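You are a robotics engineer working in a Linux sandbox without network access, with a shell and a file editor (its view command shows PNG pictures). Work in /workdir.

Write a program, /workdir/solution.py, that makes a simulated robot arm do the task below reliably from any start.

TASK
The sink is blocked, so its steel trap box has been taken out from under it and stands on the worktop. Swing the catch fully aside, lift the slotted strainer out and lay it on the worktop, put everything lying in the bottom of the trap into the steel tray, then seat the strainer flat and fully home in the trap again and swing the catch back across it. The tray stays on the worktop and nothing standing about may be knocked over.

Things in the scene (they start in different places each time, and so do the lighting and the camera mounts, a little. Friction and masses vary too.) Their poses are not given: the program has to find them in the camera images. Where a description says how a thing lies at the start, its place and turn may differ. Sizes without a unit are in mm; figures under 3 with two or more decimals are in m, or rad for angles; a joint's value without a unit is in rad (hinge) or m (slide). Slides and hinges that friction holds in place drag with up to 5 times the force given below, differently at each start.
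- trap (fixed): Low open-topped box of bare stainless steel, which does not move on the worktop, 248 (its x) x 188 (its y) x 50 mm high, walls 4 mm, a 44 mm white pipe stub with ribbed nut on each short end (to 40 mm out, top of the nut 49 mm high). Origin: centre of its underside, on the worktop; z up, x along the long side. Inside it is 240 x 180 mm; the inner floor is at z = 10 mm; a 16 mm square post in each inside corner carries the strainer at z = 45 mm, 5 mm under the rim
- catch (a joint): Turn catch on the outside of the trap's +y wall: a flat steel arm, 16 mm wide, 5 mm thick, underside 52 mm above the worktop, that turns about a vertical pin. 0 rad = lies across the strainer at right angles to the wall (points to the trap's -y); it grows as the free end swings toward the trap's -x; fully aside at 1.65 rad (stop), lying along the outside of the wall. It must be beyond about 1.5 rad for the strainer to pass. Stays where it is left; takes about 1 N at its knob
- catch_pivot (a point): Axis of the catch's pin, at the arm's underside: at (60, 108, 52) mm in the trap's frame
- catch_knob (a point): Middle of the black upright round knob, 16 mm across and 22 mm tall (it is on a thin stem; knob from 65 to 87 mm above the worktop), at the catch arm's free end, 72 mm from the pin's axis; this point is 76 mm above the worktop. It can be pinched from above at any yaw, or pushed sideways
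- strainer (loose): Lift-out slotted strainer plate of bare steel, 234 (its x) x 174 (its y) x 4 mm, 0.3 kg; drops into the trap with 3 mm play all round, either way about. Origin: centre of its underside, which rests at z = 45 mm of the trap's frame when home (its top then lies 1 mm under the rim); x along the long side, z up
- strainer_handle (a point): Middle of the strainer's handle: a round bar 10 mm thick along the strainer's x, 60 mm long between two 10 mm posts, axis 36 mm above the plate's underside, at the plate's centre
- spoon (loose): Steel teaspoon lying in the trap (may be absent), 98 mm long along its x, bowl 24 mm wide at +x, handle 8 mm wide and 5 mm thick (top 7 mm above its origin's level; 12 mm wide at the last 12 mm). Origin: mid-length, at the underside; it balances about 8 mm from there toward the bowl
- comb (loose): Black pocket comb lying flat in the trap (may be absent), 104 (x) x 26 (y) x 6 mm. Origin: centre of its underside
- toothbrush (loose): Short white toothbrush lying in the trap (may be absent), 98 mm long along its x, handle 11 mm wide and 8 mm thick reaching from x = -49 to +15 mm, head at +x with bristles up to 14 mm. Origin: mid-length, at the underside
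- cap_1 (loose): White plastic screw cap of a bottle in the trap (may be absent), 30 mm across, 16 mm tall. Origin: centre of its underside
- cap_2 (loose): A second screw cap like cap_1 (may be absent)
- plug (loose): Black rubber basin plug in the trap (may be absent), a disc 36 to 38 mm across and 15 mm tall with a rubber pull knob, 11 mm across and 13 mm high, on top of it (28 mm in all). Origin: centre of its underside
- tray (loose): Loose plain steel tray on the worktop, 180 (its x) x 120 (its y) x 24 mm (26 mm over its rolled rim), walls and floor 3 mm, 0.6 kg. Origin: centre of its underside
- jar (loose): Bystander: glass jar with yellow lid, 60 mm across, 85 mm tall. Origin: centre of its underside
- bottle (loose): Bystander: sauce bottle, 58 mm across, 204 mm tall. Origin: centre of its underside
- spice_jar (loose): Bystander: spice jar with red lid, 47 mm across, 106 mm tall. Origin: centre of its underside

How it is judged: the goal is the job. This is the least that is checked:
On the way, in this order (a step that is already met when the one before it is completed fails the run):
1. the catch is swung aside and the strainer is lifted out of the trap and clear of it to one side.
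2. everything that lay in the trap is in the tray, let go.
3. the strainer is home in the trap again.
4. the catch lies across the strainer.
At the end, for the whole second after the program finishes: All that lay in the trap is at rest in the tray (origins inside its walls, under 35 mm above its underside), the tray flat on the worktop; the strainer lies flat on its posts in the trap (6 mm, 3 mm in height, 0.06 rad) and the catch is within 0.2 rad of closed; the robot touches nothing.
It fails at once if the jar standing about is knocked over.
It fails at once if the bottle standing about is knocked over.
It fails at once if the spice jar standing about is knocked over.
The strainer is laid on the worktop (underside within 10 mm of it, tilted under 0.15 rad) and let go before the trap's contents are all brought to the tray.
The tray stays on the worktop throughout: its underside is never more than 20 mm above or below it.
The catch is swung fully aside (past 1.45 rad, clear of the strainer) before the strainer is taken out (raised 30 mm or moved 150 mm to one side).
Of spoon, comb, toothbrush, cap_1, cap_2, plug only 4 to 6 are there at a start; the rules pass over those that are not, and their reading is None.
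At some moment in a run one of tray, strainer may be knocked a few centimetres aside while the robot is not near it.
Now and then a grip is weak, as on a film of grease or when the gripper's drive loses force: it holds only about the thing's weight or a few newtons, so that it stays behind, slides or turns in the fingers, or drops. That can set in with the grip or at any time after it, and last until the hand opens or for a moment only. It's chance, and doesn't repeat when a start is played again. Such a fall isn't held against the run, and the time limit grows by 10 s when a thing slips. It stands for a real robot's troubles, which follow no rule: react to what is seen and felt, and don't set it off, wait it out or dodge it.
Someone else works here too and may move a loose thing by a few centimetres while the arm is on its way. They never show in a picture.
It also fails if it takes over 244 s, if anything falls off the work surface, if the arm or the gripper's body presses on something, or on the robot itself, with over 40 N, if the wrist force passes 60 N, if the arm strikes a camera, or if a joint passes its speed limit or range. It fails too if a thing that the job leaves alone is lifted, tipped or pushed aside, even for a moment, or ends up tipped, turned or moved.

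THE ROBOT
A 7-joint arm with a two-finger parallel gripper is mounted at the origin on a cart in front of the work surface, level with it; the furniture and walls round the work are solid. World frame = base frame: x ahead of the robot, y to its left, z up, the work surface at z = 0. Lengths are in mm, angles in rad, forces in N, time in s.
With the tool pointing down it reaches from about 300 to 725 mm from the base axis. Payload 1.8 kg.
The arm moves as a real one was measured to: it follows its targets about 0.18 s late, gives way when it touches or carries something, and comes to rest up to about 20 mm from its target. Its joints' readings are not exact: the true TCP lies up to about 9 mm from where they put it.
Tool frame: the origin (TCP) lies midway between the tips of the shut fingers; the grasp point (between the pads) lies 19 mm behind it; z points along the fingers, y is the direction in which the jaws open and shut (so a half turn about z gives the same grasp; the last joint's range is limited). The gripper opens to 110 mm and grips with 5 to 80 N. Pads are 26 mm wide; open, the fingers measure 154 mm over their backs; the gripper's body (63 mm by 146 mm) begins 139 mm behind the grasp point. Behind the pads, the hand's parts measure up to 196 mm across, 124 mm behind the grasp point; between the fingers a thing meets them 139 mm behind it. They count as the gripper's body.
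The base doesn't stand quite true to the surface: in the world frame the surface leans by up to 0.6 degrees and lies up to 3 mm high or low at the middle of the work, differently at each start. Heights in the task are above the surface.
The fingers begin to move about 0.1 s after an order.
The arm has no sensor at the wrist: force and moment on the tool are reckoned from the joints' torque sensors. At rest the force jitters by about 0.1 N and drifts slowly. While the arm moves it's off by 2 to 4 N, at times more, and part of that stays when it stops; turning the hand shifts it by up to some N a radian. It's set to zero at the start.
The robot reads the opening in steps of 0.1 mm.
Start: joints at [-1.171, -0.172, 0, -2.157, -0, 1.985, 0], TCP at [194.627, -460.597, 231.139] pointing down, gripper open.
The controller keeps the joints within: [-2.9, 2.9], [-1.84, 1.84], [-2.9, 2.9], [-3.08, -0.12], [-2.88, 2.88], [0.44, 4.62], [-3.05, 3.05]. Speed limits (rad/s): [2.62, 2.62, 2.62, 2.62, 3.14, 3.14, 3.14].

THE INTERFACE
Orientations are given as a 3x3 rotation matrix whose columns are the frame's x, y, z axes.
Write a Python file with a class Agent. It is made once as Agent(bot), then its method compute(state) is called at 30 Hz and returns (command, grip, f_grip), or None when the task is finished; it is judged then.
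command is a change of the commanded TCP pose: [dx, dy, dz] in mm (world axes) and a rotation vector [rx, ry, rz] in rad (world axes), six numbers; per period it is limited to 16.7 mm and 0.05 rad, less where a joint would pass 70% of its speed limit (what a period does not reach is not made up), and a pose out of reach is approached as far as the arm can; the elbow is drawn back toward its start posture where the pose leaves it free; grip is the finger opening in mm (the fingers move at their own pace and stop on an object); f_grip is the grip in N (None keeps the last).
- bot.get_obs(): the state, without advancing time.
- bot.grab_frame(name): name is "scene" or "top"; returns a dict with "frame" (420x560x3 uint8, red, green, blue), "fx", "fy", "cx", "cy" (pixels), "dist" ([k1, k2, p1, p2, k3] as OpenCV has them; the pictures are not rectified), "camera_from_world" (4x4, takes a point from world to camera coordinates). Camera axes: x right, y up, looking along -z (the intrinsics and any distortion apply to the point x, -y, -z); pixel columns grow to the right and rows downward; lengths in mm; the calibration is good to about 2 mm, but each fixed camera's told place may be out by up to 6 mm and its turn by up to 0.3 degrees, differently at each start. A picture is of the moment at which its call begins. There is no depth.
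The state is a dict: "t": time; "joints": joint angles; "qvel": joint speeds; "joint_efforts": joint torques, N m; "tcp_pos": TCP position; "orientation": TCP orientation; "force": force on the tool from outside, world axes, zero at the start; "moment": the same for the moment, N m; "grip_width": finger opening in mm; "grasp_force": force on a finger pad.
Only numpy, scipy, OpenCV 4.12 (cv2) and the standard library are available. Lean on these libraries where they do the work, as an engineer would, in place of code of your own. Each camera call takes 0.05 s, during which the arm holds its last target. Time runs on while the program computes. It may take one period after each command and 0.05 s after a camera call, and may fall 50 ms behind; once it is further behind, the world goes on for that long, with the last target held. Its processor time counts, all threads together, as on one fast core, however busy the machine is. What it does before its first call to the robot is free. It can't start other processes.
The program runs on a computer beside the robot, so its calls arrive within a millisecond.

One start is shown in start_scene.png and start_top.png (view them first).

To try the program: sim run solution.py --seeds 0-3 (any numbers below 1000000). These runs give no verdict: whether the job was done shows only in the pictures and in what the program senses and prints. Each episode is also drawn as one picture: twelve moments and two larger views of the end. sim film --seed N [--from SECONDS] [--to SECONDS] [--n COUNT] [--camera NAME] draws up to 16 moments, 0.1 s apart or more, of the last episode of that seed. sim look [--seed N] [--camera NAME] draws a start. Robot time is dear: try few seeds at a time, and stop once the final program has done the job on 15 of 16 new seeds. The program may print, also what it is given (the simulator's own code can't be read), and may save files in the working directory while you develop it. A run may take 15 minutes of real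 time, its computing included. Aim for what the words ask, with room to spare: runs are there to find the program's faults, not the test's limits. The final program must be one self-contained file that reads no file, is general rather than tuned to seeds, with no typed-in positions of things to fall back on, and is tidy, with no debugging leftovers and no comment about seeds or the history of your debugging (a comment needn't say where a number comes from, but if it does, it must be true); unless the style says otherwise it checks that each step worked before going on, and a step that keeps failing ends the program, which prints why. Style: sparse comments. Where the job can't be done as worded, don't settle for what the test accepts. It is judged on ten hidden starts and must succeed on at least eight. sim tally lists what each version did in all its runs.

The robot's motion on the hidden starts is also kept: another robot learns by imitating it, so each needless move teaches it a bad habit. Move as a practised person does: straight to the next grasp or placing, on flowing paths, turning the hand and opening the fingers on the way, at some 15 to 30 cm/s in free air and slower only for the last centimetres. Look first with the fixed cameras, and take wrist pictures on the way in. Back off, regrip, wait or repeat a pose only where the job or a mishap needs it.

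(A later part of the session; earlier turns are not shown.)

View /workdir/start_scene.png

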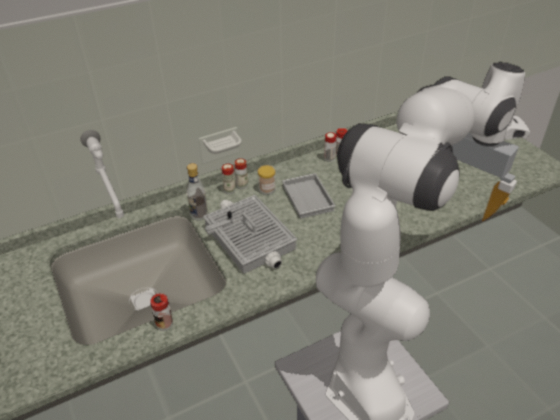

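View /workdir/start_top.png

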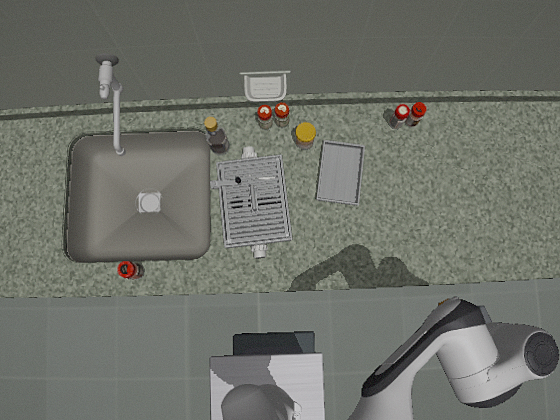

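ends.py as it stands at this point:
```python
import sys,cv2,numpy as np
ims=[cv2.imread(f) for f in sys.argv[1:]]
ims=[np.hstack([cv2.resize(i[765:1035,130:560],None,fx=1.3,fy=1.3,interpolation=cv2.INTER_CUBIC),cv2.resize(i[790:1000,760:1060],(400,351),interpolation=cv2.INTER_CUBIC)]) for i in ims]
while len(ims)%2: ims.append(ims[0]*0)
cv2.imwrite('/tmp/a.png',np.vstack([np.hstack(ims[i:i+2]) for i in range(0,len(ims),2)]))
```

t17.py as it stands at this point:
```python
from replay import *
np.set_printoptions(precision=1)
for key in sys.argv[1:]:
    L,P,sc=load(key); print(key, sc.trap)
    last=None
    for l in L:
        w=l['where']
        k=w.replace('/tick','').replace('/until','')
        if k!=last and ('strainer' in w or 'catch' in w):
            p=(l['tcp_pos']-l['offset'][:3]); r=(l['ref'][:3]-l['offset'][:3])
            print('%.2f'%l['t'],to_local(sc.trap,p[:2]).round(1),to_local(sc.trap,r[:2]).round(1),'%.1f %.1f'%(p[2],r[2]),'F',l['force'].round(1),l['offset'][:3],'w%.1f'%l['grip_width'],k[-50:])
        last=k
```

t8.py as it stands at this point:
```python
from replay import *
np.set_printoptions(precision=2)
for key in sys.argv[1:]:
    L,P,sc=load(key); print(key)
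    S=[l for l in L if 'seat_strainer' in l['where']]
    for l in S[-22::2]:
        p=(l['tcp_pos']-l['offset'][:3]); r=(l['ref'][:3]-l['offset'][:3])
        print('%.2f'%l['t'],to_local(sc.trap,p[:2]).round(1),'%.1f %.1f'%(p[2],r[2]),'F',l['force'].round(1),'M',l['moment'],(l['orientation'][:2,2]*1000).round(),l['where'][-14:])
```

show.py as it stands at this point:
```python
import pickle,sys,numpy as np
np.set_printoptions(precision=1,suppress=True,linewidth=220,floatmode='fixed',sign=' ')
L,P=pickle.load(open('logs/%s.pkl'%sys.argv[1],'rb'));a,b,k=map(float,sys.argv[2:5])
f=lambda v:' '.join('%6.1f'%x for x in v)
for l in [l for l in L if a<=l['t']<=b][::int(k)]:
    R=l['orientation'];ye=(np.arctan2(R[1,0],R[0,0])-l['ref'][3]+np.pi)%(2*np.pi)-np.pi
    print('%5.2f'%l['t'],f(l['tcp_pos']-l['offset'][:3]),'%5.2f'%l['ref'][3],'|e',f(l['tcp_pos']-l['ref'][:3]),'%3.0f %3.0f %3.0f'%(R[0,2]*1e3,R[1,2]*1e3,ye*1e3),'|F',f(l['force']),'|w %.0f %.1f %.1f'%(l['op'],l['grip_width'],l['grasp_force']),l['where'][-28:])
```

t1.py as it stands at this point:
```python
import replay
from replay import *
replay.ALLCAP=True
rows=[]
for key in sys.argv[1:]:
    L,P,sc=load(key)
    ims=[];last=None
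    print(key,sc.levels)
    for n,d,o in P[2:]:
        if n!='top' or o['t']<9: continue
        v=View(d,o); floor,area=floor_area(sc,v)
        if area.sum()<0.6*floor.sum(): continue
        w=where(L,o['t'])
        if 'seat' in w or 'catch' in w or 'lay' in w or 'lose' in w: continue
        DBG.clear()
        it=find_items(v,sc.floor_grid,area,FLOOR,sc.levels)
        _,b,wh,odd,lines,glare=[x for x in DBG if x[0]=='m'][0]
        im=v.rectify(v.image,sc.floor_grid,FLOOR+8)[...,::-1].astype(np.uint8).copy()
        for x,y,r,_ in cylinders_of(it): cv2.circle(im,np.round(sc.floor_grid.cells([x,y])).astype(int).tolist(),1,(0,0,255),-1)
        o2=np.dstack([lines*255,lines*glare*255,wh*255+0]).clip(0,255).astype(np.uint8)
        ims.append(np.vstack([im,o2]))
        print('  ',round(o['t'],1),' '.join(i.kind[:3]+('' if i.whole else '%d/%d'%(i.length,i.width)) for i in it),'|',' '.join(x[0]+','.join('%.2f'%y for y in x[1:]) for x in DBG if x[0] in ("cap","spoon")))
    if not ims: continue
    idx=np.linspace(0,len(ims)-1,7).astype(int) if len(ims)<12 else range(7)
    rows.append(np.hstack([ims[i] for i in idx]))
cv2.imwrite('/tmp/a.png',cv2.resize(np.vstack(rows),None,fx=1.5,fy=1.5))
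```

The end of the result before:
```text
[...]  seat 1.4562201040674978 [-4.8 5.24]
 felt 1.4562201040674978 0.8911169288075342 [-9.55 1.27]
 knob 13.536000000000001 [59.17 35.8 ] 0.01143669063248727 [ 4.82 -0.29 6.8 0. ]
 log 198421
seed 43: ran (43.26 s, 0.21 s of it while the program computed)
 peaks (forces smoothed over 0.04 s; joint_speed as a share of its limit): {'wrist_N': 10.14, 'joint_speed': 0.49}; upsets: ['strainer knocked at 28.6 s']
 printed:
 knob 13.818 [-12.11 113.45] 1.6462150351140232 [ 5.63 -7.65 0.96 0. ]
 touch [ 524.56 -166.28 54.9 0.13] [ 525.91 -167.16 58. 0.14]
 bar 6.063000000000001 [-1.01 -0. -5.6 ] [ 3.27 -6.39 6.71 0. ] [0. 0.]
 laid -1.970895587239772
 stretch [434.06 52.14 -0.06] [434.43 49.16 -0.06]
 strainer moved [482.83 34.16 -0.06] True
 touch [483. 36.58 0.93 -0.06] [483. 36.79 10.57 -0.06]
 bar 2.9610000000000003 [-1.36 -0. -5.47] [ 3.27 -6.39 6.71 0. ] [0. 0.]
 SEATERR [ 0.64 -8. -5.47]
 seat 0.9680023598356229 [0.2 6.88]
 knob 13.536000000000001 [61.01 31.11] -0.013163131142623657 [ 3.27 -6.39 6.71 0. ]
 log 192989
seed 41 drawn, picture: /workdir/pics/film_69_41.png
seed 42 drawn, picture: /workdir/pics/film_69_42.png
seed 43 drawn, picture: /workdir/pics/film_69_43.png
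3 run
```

```bash
cd /workdir && python3 ends.py pics/film_69_42.png pics/film_69_43.png; python3 t17.py 192989 | tail -14; python3 t8.py 192989;  python3 t17.py 198421
```

View /tmp/a.png

View /workdir/pics/film_69_41.png

```text
9.41 [-31.6 117.1] [-30.7 116.5] 144.8 145.0 F [-2.1 -0.6 -2.6] [ 3.3 -6.4  6.7] w2.8 persist/take_strainer_out/lay_strainer/lower
10.91 [-59.7 229.7] [-59.7 229.7] 3.6 3.6 F [-5.   1.2  7.2] [ 3.3 -6.4  6.7] w2.8 persist/take_strainer_out/lay_strainer/release
30.11 [ -52.5 -279.2] [ -52.5 -277.4] 6.8 6.3 F [-1.  -3.6 -0. ] [ 3.3 -6.4  6.7] w22.0 persist/put_strainer_back/grip_strainer
30.57 [ -52.7 -275.1] [ -52.4 -276.2] 34.9 35.5 F [-1.3 -3.5 -2. ] [ 3.3 -6.4  6.7] w34.1 st/put_strainer_back/grip_strainer/moves_meanwhile
32.61 [-22.7 107.2] [-22.2 107.4] 100.0 100.0 F [-1.6  0.2 -0.7] [ 3.3 -6.4  6.7] w46.0 persist/put_strainer_back/grip_strainer/lower
33.84 [-14.4 207.7] [-14.3 207.9] 0.9 0.9 F [-5.7  0.6  8.5] [ 3.3 -6.4  6.7] w46.0 persist/put_strainer_back/grip_strainer
34.16 [-13.  207.3] [-14.3 207.9] 2.6 1.7 F [-3.6  0.1 -0.9] [ 3.3 -6.4  6.7] w46.0 persist/put_strainer_back/grip_strainer/close
34.52 [-13.2 206.6] [-14.3 207.9] 2.4 2.4 F [-2.8 -0.4  1.9] [ 3.3 -6.4  6.7] w3.0 persist/put_strainer_back/_ss/seat_strainer/lower
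37.19 [0.2 6.9] [-0.6  8. ] 51.4 51.4 F [-4.7  0.2  4.1] [ 3.3 -6.4  6.7] w2.8 ersist/put_strainer_back/_ss/seat_strainer/release
37.33 [0.8 6.7] [-0.6  8. ] 51.6 51.4 F [-2.9 -0.2 -0.9] [ 3.3 -6.4  6.7] w7.9 persist/close_catch/swing_catch/lower
38.59 [-14.  114.4] [-11.8 113.4] 67.2 65.1 F [-3.1 -0.3 -0.7] [ 3.3 -6.4  6.7] w44.0 persist/close_catch/swing_catch/close
38.89 [-13.1 113.6] [-11.8 113.4] 62.6 64.0 F [-4.1  0.4  1.6] [ 3.3 -6.4  6.7] w13.5 persist/close_catch/swing_catch
40.89 [61.  31.1] [63.6 36.1] 63.9 64.0 F [-8.3 -2.8  0.2] [ 3.3 -6.4  6.7] w13.5 persist/close_catch/swing_catch/release
41.02 [61.2 31.1] [63.6 36.1] 64.0 64.0 F [-5.3 -3.  -0.3] [ 3.3 -6.4  6.7] w18.3 persist/close_catch/find_catch/rise
192989
36.59 [-1.9  7.6] 78.6 78.0 F [-3.7 -0.3 -3.7] M [ 0.08 -0.51  0.06] [-8. -2.] ner/lower/tick
36.66 [-1.8  7.6] 68.1 67.8 F [-2.9 -0.3 -4.6] M [ 0.07 -0.44  0.05] [-11.  -1.] ner/lower/tick
36.73 [-1.7  7.4] 60.9 61.4 F [-3.6  1.4 -3.5] M [-0.24 -0.38 -0.24] [-13.  -1.] ner/lower/tick
36.79 [-1.3  7.2] 56.7 58.3 F [-3.  -0.7 -4.5] M [ 0.05 -0.65  0.07] [-12.  -1.] ner/lower/tick
36.86 [-1.   7.1] 54.6 56.4 F [-4.2  0.2 -2. ] M [-0.01 -0.42 -0.03] [-9. -2.] ner/lower/tick
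36.92 [-0.8  7.2] 53.4 54.5 F [-2.6  0.  -1.4] M [ 0.01 -0.18 -0.01] [-5. -2.] ner/lower/tick
36.99 [-0.5  7.2] 52.3 52.7 F [-2.7  0.2 -1.5] M [-0.01 -0.28 -0.04] [-2. -2.] ner/lower/tick
37.06 [-0.4  7.1] 51.5 50.8 F [-6.1  0.2  3.4] M [0.42 0.04 0.12] [ 1. -3.] ner/lower/tick
37.12 [-0.   6.9] 51.5 48.9 F [-4.3 -0.3  1.4] M [ 0.14 -0.16  0.08] [ 2. -3.] ner/lower/tick
37.19 [0.2 6.9] 51.4 51.4 F [-4.7  0.2  4.1] M [0.13 0.11 0.03] [ 3. -3.] rainer/release
37.26 [0.6 6.8] 51.4 51.4 F [-4.1 -0.4  5.3] M [0.26 0.25 0.14] [ 5. -3.] ase/until/tick
198421 [612.2 -48.5   0.1]
0.26 [-448.6 -377. ] [-448.6 -377. ] 229.5 229.5 F [ 0.1  0.1 -0. ] [0. 0. 0.] w110.5 persist/open_catch/swing_catch
3.01 [37.3 33.9] [38.2 33. ] 154.4 154.7 F [-1.5  0.4 -0.7] [ 9.9 -3.8  1.2] w44.0 persist/open_catch/swing_catch/lower
3.67 [55.9 35.8] [57.1 36.1] 66.4 64.9 F [-2.  -0.8 -0.6] [ 9.9 -3.8  1.2] w44.0 persist/open_catch/swing_catch/close
3.98 [52.7 35.6] [57.1 36.1] 63.6 64.0 F [-3.8  0.4 -3.3] [ 9.9 -3.8  1.2] w14.0 persist/open_catch/swing_catch
5.94 [-21.8 115.2] [-11.5 116.6] 63.3 64.0 F [-4.3 -3.2  0.2] [ 9.9 -3.8  1.2] w13.8 persist/open_catch/swing_catch/release
6.08 [-21.1 115.5] [-11.5 116.6] 63.5 64.0 F [-1.5 -1.3 -0.8] [ 9.9 -3.8  1.2] w18.6 persist/take_strainer_out/grip_strainer
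7.22 [-1.2 -0.3] [-1.1 -0.7] 81.6 80.6 F [-0.3  0.1  0.3] [10.9 -3.   1. ] w46.0 persist/take_strainer_out/grip_strainer/lower
7.69 [ 5.7 -4. ] [ 5.9 -3.2] 49.1 49.1 F [-2.5 -1.1  4.2] [ 4.8 -0.3  6.8] w46.0 persist/take_strainer_out/grip_strainer
8.07 [ 2.8 -0.8] [ 1.5 -0.8] 50.3 49.6 F [0.1 0.6 1.1] [ 4.8 -0.3  6.8] w46.0 persist/take_strainer_out/grip_strainer/close
8.41 [1.2 0.7] [-0. -0.] 51.3 50.6 F [-1.1 -0.1 -0.5] [ 4.8 -0.3  6.8] w6.1 persist/take_strainer_out/lay_strainer
12.18 [-145.5 -351.3] [-145.7 -352.5] 126.7 125.0 F [-0.9  0.3 -3.2] [ 4.8 -0.3  6.8] w6.1 persist/take_strainer_out/lay_strainer/lower
13.11 [-122.3 -206.5] [-122.3 -206.5] 17.5 17.5 F [-0.4  3.7  9.7] [ 4.8 -0.3  6.8] w6.1 persist/take_strainer_out/lay_strainer/release
13.14 [-121.5 -206.5] [-122.3 -206.5] 16.9 17.5 F [-2.5  1.3  6.4] [ 4.8 -0.3  6.8] w6.1 er_out/lay_strainer/feel_for_plate/feel_down/lower
13.74 [-121.1 -206.8] [-122.3 -206.5] 18.5 18.5 F [-1.3  0.   2.2] [ 4.8 -0.3  6.8] w46.0 persist/take_strainer_out/lose_strainer/release
13.88 [-120.9 -206.9] [-122.3 -206.5] 18.7 18.5 F [-1.7  0.6  1.8] [ 4.8 -0.3  6.8] w46.0 ersist/take_strainer_out/lose_strainer/stand_aside
15.96 [-68.  116.7] [-67.2 117.4] 124.4 125.0 F [-0.5  0.1  0.3] [ 4.8 -0.3  6.8] w46.0 persist/take_strainer_out/stand_aside
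41.27 [ 116.8 -485.3] [ 102.1 -483.5] 23.0 23.0 F [-3.  -3.3  2.2] [ 4.8 -0.3  6.8] w26.5 persist/put_strainer_back/grip_strainer
41.71 [ 105.3 -482.6] [ 101.7 -483. ] 46.1 50.1 F [-1.  -4.8 -1.9] [ 4.8 -0.3  6.8] w38.6 st/put_strainer_back/grip_strainer/moves_meanwhile
43.27 [ -69.4 -266.5] [ -77.6 -263.2] 67.8 67.0 F [0.6 0.3 0.3] [ 4.8 -0.3  6.8] w46.0 persist/put_strainer_back/grip_strainer/lower
44.14 [-122.3 -211.1] [-120.4 -210.8] 2.1 2.1 F [-2.6  0.6  8.7] [ 4.8 -0.3  6.8] w46.0 persist/put_strainer_back/grip_strainer
44.46 [-121.3 -211.7] [-120.4 -210.8] 3.2 2.9 F [-1.   0.9  0.8] [ 4.8 -0.3  6.8] w46.0 persist/put_strainer_back/grip_strainer/close
44.79 [-121.1 -212.3] [-120.4 -210.8] 2.8 3.6 F [ 0.1 -0.2  1.7] [ 4.8 -0.3  6.8] w6.1 persist/put_strainer_back/_ss/seat_strainer/lower
47.36 [-4.8  5.2] [-6.7  6. ] 51.2 51.2 F [-1.6  1.2  4. ] [ 4.8 -0.3  6.8] w4.4 /put_strainer_back/_ss/seat_strainer/feel_for_seat
50.12 [-9.6  1.3] [-9.6  1.3] 50.6 50.6 F [ 1.3  0.1 -2.3] [ 4.8 -0.3  6.8] w4.2 ersist/put_strainer_back/_ss/seat_strainer/release
50.26 [-8.8 -0.1] [-9.6  1.3] 49.3 50.6 F [-0.   0.3 -1.1] [ 4.8 -0.3  6.8] w9.2 persist/close_catch/swing_catch/lower
51.56 [-13.2 115.1] [-11.7 114.3] 66.8 65.3 F [-0.6  1.   0.5] [ 4.8 -0.3  6.8] w44.0 persist/close_catch/swing_catch/close
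51.86 [-13.2 113.9] [-11.7 114.3] 62.4 64.0 F [-1.8 -0.8  0.8] [ 4.8 -0.3  6.8] w13.5 persist/close_catch/swing_catch
53.86 [59.2 35.8] [63.6 36.1] 62.8 64.0 F [-7.2  0.1 -1.2] [ 4.8 -0.3  6.8] w13.5 persist/close_catch/swing_catch/release
53.99 [59.4 35.8] [63.6 36.1] 63.0 64.0 F [-5.  -1.3 -1.6] [ 4.8 -0.3  6.8] w18.3 persist/close_catch/find_catch/rise
```

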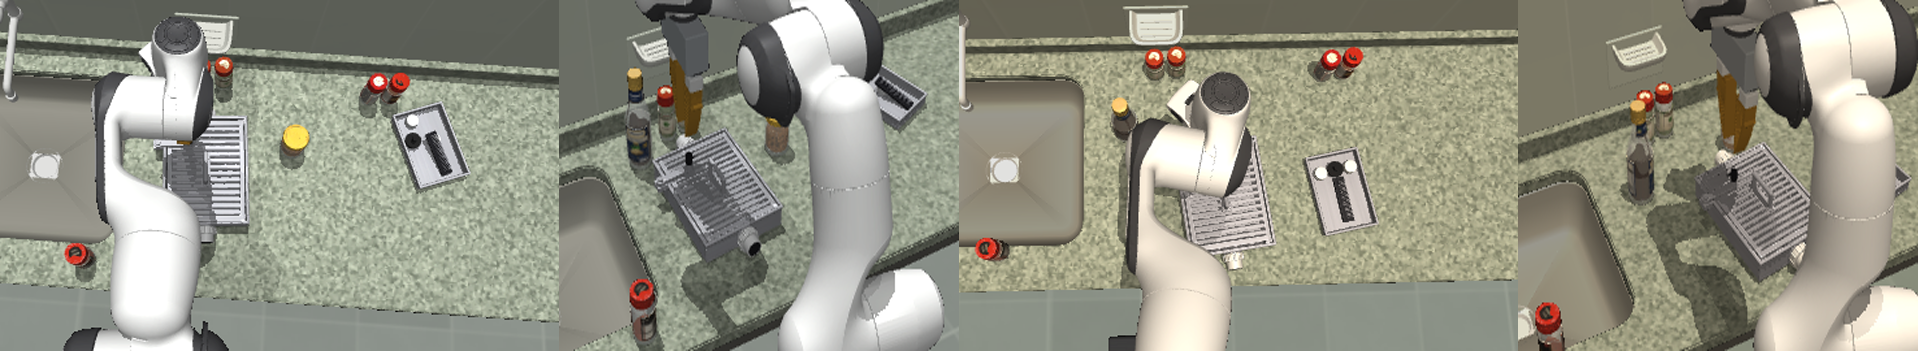

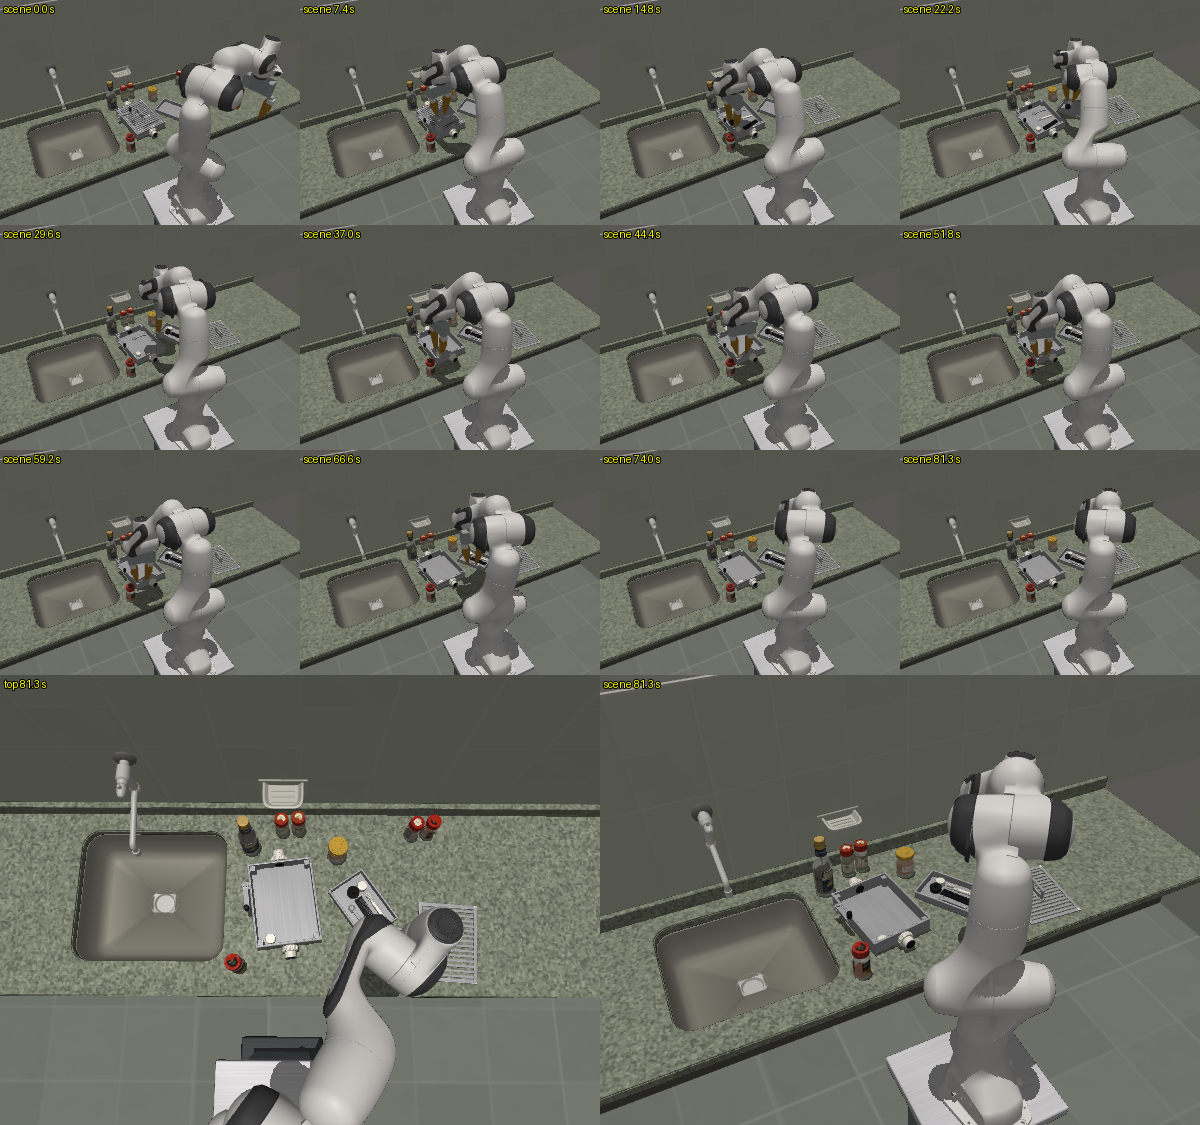

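```bash
cd /workdir && python3 show.py 193873 36.3 42.5 3; python3 t1.py 193873
```

View /tmp/a.png

```text
36.32  540.6 -116.4   75.3 -1.96 |e    0.3    0.6    0.3   1   2   7 |F    0.1   -0.7   -0.2 |w 50 50.1 0.0 h_next/pick/lower/until/tick
36.42  537.1  -89.3   75.5 -1.84 |e    0.3    0.2    0.5   1   1   6 |F   -0.4   -2.3    0.4 |w 50 50.1 0.0 h_next/pick/lower/until/tick
36.52  533.8  -62.1   75.5 -1.72 |e    0.5    0.1    0.5   2   0   5 |F    0.2   -1.1    0.3 |w 50 50.1 0.0 h_next/pick/lower/until/tick
36.62  530.0  -34.7   75.1 -1.60 |e    0.3    0.2    0.1   2   1   3 |F   -0.6   -1.2   -0.0 |w 50 50.1 0.0 h_next/pick/lower/until/tick
36.72  526.2  -11.2   74.9 -1.50 |e   -0.4   -0.4   -0.1   1   2   2 |F    0.3    0.6    1.2 |w 50 50.1 0.0 h_next/pick/lower/until/tick
36.82  524.5    5.0   72.8 -1.42 |e    0.0   -1.3   -1.1   3   1  -0 |F   -0.7   -0.6    1.8 |w 50 50.1 0.0 h_next/pick/lower/until/tick
36.92  524.3   12.9   61.9 -1.38 |e    0.9   -2.1   -1.9  10  -3  -3 |F   -1.1   -0.3    1.7 |w 50 50.1 0.0 t/fetch_next/pick/lower/tick
37.02  522.2   16.7   43.5 -1.37 |e   -0.8   -0.6   -0.3   7  -3  -1 |F   -0.8   -1.0    0.7 |w 50 50.1 0.0 t/fetch_next/pick/lower/tick
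37.12  521.3   18.4   26.2 -1.37 |e   -1.7    1.1    1.8  -1   2  -0 |F   -1.1    0.7   -1.0 |w 50 50.1 0.0 t/fetch_next/pick/lower/tick
37.22  521.7   17.4   15.6 -1.37 |e   -1.3    0.1    0.8  -6   5  -4 |F   -0.4   -1.9   -1.2 |w 50 50.1 0.0 t/fetch_next/pick/lower/tick
37.37  522.7   16.5   11.6 -1.37 |e   -0.4   -0.9   -2.2  -6   4  -4 |F   -0.9   -1.8    0.6 |w 0 50.1 0.0 ersist/fetch_next/pick/close
37.47  523.4   17.6   12.0 -1.37 |e    0.4    0.3   -1.8  -3   3  -1 |F   -1.1   -0.7   -0.3 |w 0 35.8 0.0 ersist/fetch_next/pick/close
37.57  523.9   17.7   12.0 -1.37 |e    0.8    0.4   -1.7  -2   2  -1 |F   -1.4   -1.1   -0.5 |w 0 25.1 20.0 e/moves_meanwhile/until/tick
37.67  523.9   17.4   12.0 -1.37 |e    0.8    0.0   -1.7  -2   1  -1 |F   -1.0   -1.2   -0.4 |w 0 25.5 14.7 e/moves_meanwhile/until/tick
37.77  524.3   17.5   12.9 -1.37 |e    1.3    0.1    3.0  -0   1  -0 |F   -0.6   -0.5   -1.7 |w 0 29.0 0.5 ck/put_back/lower/until/tick
37.87  524.1   16.9   18.2 -1.37 |e    1.0   -0.4   -0.8   0  -1   0 |F   -1.1   -1.1   -0.9 |w 0 29.0 0.3 ck/put_back/lower/until/tick
37.97  524.9   16.3   24.8 -1.37 |e    1.8   -1.1   -0.9   4  -3   0 |F    0.9   -0.6    2.5 |w 0 26.2 0.0 ck/put_back/lower/until/tick
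38.07  526.1   16.8   22.9 -1.37 |e    2.7   -0.7    0.7   9  -4   1 |F   -2.1   -1.4   11.7 |w 0 4.5 6.3 til/tick/put_back/lower/tick
38.17  529.2   17.0   23.2 -1.37 |e    5.4   -0.6    8.9  18  -4   2 |F   -0.9   -0.7    8.0 |w 0 0.6 4.1 til/tick/put_back/lower/tick
38.27  529.1   16.8   22.9 -1.38 |e    5.2   -0.9   10.8  17  -4   2 |F   -0.6   -1.4   10.4 |w 50 0.6 5.3 /put_back/release/until/tick
38.37  529.5   16.8   22.8 -1.38 |e    5.6   -0.9   10.8  18  -4   2 |F    2.3   -2.0    6.5 |w 50 14.5 2.8 til/tick/put_back/until/tick
38.47  529.8   16.9   21.7 -1.38 |e    6.0   -0.8    9.6  19  -5   2 |F    2.3   -1.1   10.8 |w 50 44.0 5.4 til/tick/put_back/until/tick
38.57  530.2   17.2   21.5 -1.38 |e    6.3   -0.5    9.5  20  -4   1 |F    1.9   -1.3   11.1 |w 50 49.2 5.5 t/fetch_next/pick/until/tick
38.67  530.1   17.1   21.4 -1.38 |e    6.2   -0.6    9.4  20  -3  -0 |F    1.8   -0.2   12.1 |w 50 49.9 5.7 t/fetch_next/pick/until/tick
38.77  529.9   17.1   21.1 -1.37 |e    6.3   -0.6    9.1  19  -3  -1 |F    2.2   -0.1   12.4 |w 50 49.9 6.2 t/fetch_next/pick/until/tick
38.87  529.8   17.0   20.9 -1.37 |e    6.6   -0.4    8.8  19  -3  -2 |F    2.7   -0.2   13.3 |w 50 49.9 6.7 t/fetch_next/pick/until/tick
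38.97  529.7   17.0   20.6 -1.37 |e    6.6   -0.3    8.6  18  -3  -3 |F    3.2    0.2   14.0 |w 50 49.9 7.2 h_next/pick/lower/until/tick
39.07  529.5   17.0   20.4 -1.37 |e    6.5   -0.4    8.4  18  -3  -4 |F    3.5    0.3   15.1 |w 50 49.9 7.6 t/fetch_next/pick/lower/tick
39.17  529.4   17.0   20.2 -1.37 |e    6.4   -0.4    8.1  17  -3  -5 |F    3.9    0.3   16.7 |w 50 49.9 8.2 t/fetch_next/pick/lower/tick
39.27  529.4   17.0   19.7 -1.37 |e    6.4   -0.4   -0.2  17  -3  -4 |F    3.7    0.1   19.3 |w 50 49.9 9.5 t/fetch_next/pick/until/tick
39.37  529.6   17.1   19.9 -1.37 |e    6.5   -0.2    0.1  17  -2  -4 |F    2.9   -0.6   16.4 |w 50 49.9 7.9 t/fetch_next/pick/until/tick
39.47  525.5   16.9   21.5 -1.37 |e    2.5   -0.4    0.8   5  -0  -3 |F    2.1   -0.7    8.9 |w 50 49.9 4.1 t/fetch_next/pick/until/tick
39.57  520.5   16.5   20.8 -1.37 |e   -2.5   -0.9   -2.9 -10  -0  -3 |F    2.4   -1.8   10.9 |w 60 49.9 5.2 k/feel_down/lower/until/tick
39.67  520.6   16.8   21.0 -1.37 |e   -2.4   -0.5   -2.9 -10  -1  -2 |F    2.4   -2.3   10.0 |w 60 57.1 4.6 k/feel_down/lower/until/tick
39.77  520.6   17.2   20.9 -1.37 |e   -2.4   -0.2   -2.9 -10  -1  -1 |F    1.7   -1.3    9.7 |w 60 59.6 4.6 k/feel_down/lower/until/tick
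39.87  520.6   17.1   20.6 -1.37 |e   -2.5   -0.3   -2.9 -10  -2  -1 |F    1.7   -2.0   10.9 |w 60 59.9 5.3 xt/pick/feel_down/lower/tick
39.97  520.8   17.2   19.7 -1.37 |e   -2.2   -0.2   -1.9  -9  -2  -1 |F    0.6   -1.8   14.4 |w 60 59.9 7.3 xt/pick/feel_down/lower/tick
40.07  521.0   17.2   19.4 -1.37 |e   -2.0   -0.2    0.6  -9  -2  -1 |F   -0.1   -1.6   16.0 |w 60 59.9 8.0 xt/pick/feel_down/lower/tick
40.17  521.2   17.2   19.0 -1.37 |e   -1.9   -0.2   -0.3  -9  -2  -1 |F   -0.5   -1.4   17.8 |w 50 60.1 9.0 ind_again/release/until/tick
40.27  519.5   16.8   18.9 -1.37 |e   -3.5   -0.5   -0.4 -12  -2  -2 |F   -4.5   -1.6   18.4 |w 50 53.0 9.5 earch/stand_aside/until/tick
40.37  518.2   16.4   19.1 -1.37 |e   -4.8   -0.9   -0.1 -13  -2  -4 |F   -4.9   -2.0   17.7 |w 50 50.3 8.5 earch/stand_aside/until/tick
40.47  518.2   16.5   19.6 -1.37 |e   -4.9   -0.9   -0.1 -13  -2  -3 |F   -3.0   -2.2   13.8 |w 50 50.1 7.2 earch/stand_aside/until/tick
40.57  517.0   16.5   22.9 -1.37 |e   -6.0   -0.8   -2.4 -16  -1  -2 |F    0.6   -1.4    2.0 |w 50 50.1 1.0 earch/stand_aside/until/tick
40.67  515.1   17.1   29.4 -1.37 |e   -7.9   -0.3  -10.4 -23   2  -1 |F   -1.0   -2.1   -1.7 |w 50 50.1 0.0 earch/stand_aside/until/tick
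40.77  514.9   16.6   44.0 -1.37 |e   -8.1   -0.7  -16.7 -29   2  -1 |F   -0.6   -0.5   -2.6 |w 50 50.1 0.0 earch/stand_aside/until/tick
40.87  516.5   12.9   66.7 -1.37 |e   -5.8   -1.8  -16.0 -25   0   2 |F    0.1   -1.7   -0.8 |w 50 50.1 0.0 earch/stand_aside/until/tick
40.97  515.4    4.3   89.8 -1.37 |e   -4.5   -1.4  -14.0 -15   0   4 |F    0.8    0.5    0.7 |w 50 50.1 0.0 earch/stand_aside/until/tick
41.07  510.8  -11.9  106.0 -1.37 |e   -4.5   -0.4  -12.6  -5  -1   7 |F   -0.9    0.5    1.5 |w 50 50.1 0.0 earch/stand_aside/until/tick
41.17  503.9  -35.7  114.3 -1.37 |e   -4.9   -0.2  -10.2  -1  -1   6 |F   -1.5   -1.1    0.1 |w 50 50.1 0.0 earch/stand_aside/until/tick
41.27  497.3  -62.5  118.3 -1.37 |e   -4.3   -0.1   -6.7  -2   0   3 |F   -1.2   -0.7   -0.4 |w 50 50.1 0.0 earch/stand_aside/until/tick
41.37  492.0  -89.6  120.4 -1.37 |e   -2.3   -0.1   -4.6  -2   1   1 |F   -1.1   -0.8   -0.4 |w 50 50.1 0.0 earch/stand_aside/until/tick
41.47  486.0 -116.5  120.6 -1.37 |e   -1.0   -0.0   -4.4  -1   2  -1 |F   -1.9   -1.0    0.5 |w 50 50.1 0.0 earch/stand_aside/until/tick
41.57  478.6 -143.1  120.6 -1.37 |e   -1.2    0.4   -4.4  -1   3  -1 |F   -0.7   -1.0   -0.6 |w 50 50.1 0.0 earch/stand_aside/until/tick
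41.67  470.8 -169.2  121.7 -1.37 |e   -1.7    1.4   -3.3   0   4  -1 |F   -0.9   -1.2   -0.2 |w 50 50.1 0.0 earch/stand_aside/until/tick
41.77  463.9 -195.6  124.1 -1.37 |e   -1.4    2.0   -0.9   2   3  -1 |F   -1.9   -1.5    0.4 |w 50 50.1 0.0 earch/stand_aside/until/tick
41.87  457.4 -223.0  124.7 -1.37 |e   -0.5    1.6   -0.3   3   1  -0 |F   -1.2   -1.0   -0.2 |w 50 50.1 0.0 earch/stand_aside/until/tick
41.97  449.9 -250.6  123.9 -1.37 |e   -0.8    1.1   -1.1  -1  -2   1 |F   -1.3   -0.6    1.0 |w 50 50.1 0.0 earch/stand_aside/until/tick
42.07  442.7 -276.5  123.8 -1.37 |e   -0.8    1.9   -1.2  -4  -1  -1 |F   -1.2   -2.5   -0.4 |w 50 50.1 0.0 earch/stand_aside/until/tick
42.17  437.8 -298.7  124.2 -1.37 |e    0.4    2.5   -0.8  -4   1  -2 |F   -0.8   -1.4   -0.8 |w 50 50.1 0.0 earch/stand_aside/until/tick
42.27  434.1 -315.5  123.9 -1.37 |e    0.9    1.1   -1.1  -2  -0  -3 |F    0.1   -3.4    0.3 |w 50 50.1 0.0 earch/stand_aside/until/tick
42.42  430.4 -325.5  123.4 -1.37 |e   -0.6   -0.3   -1.6  -2  -2  -3 |F   -1.0   -1.7   -0.4 |w 50 50.1 0.0 t/fetch_next/pick/until/tick
193873 Levels(black=np.float32(91.3125), steel=array([172.3, 171.5, 174.5], dtype=float32), white=array([202.9, 201.4, 205.2], dtype=float32))
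   17.1 plu cap cap cap33/10 spo98/9 | spoon0.98,1.21
   21.7 com cap too spo | spoon0.97,1.87
   26.2 cap too spo | spoon0.91,1.84
   30.7 cap spo | spoon0.93,1.87
   35.2 cap | 
   42.4 cap | 
   48.6 cap | 
   54.8 cap | 
   61.1 cap | 
   67.3 cap | 
   73.6 cap | 
   79.8 cap |
```

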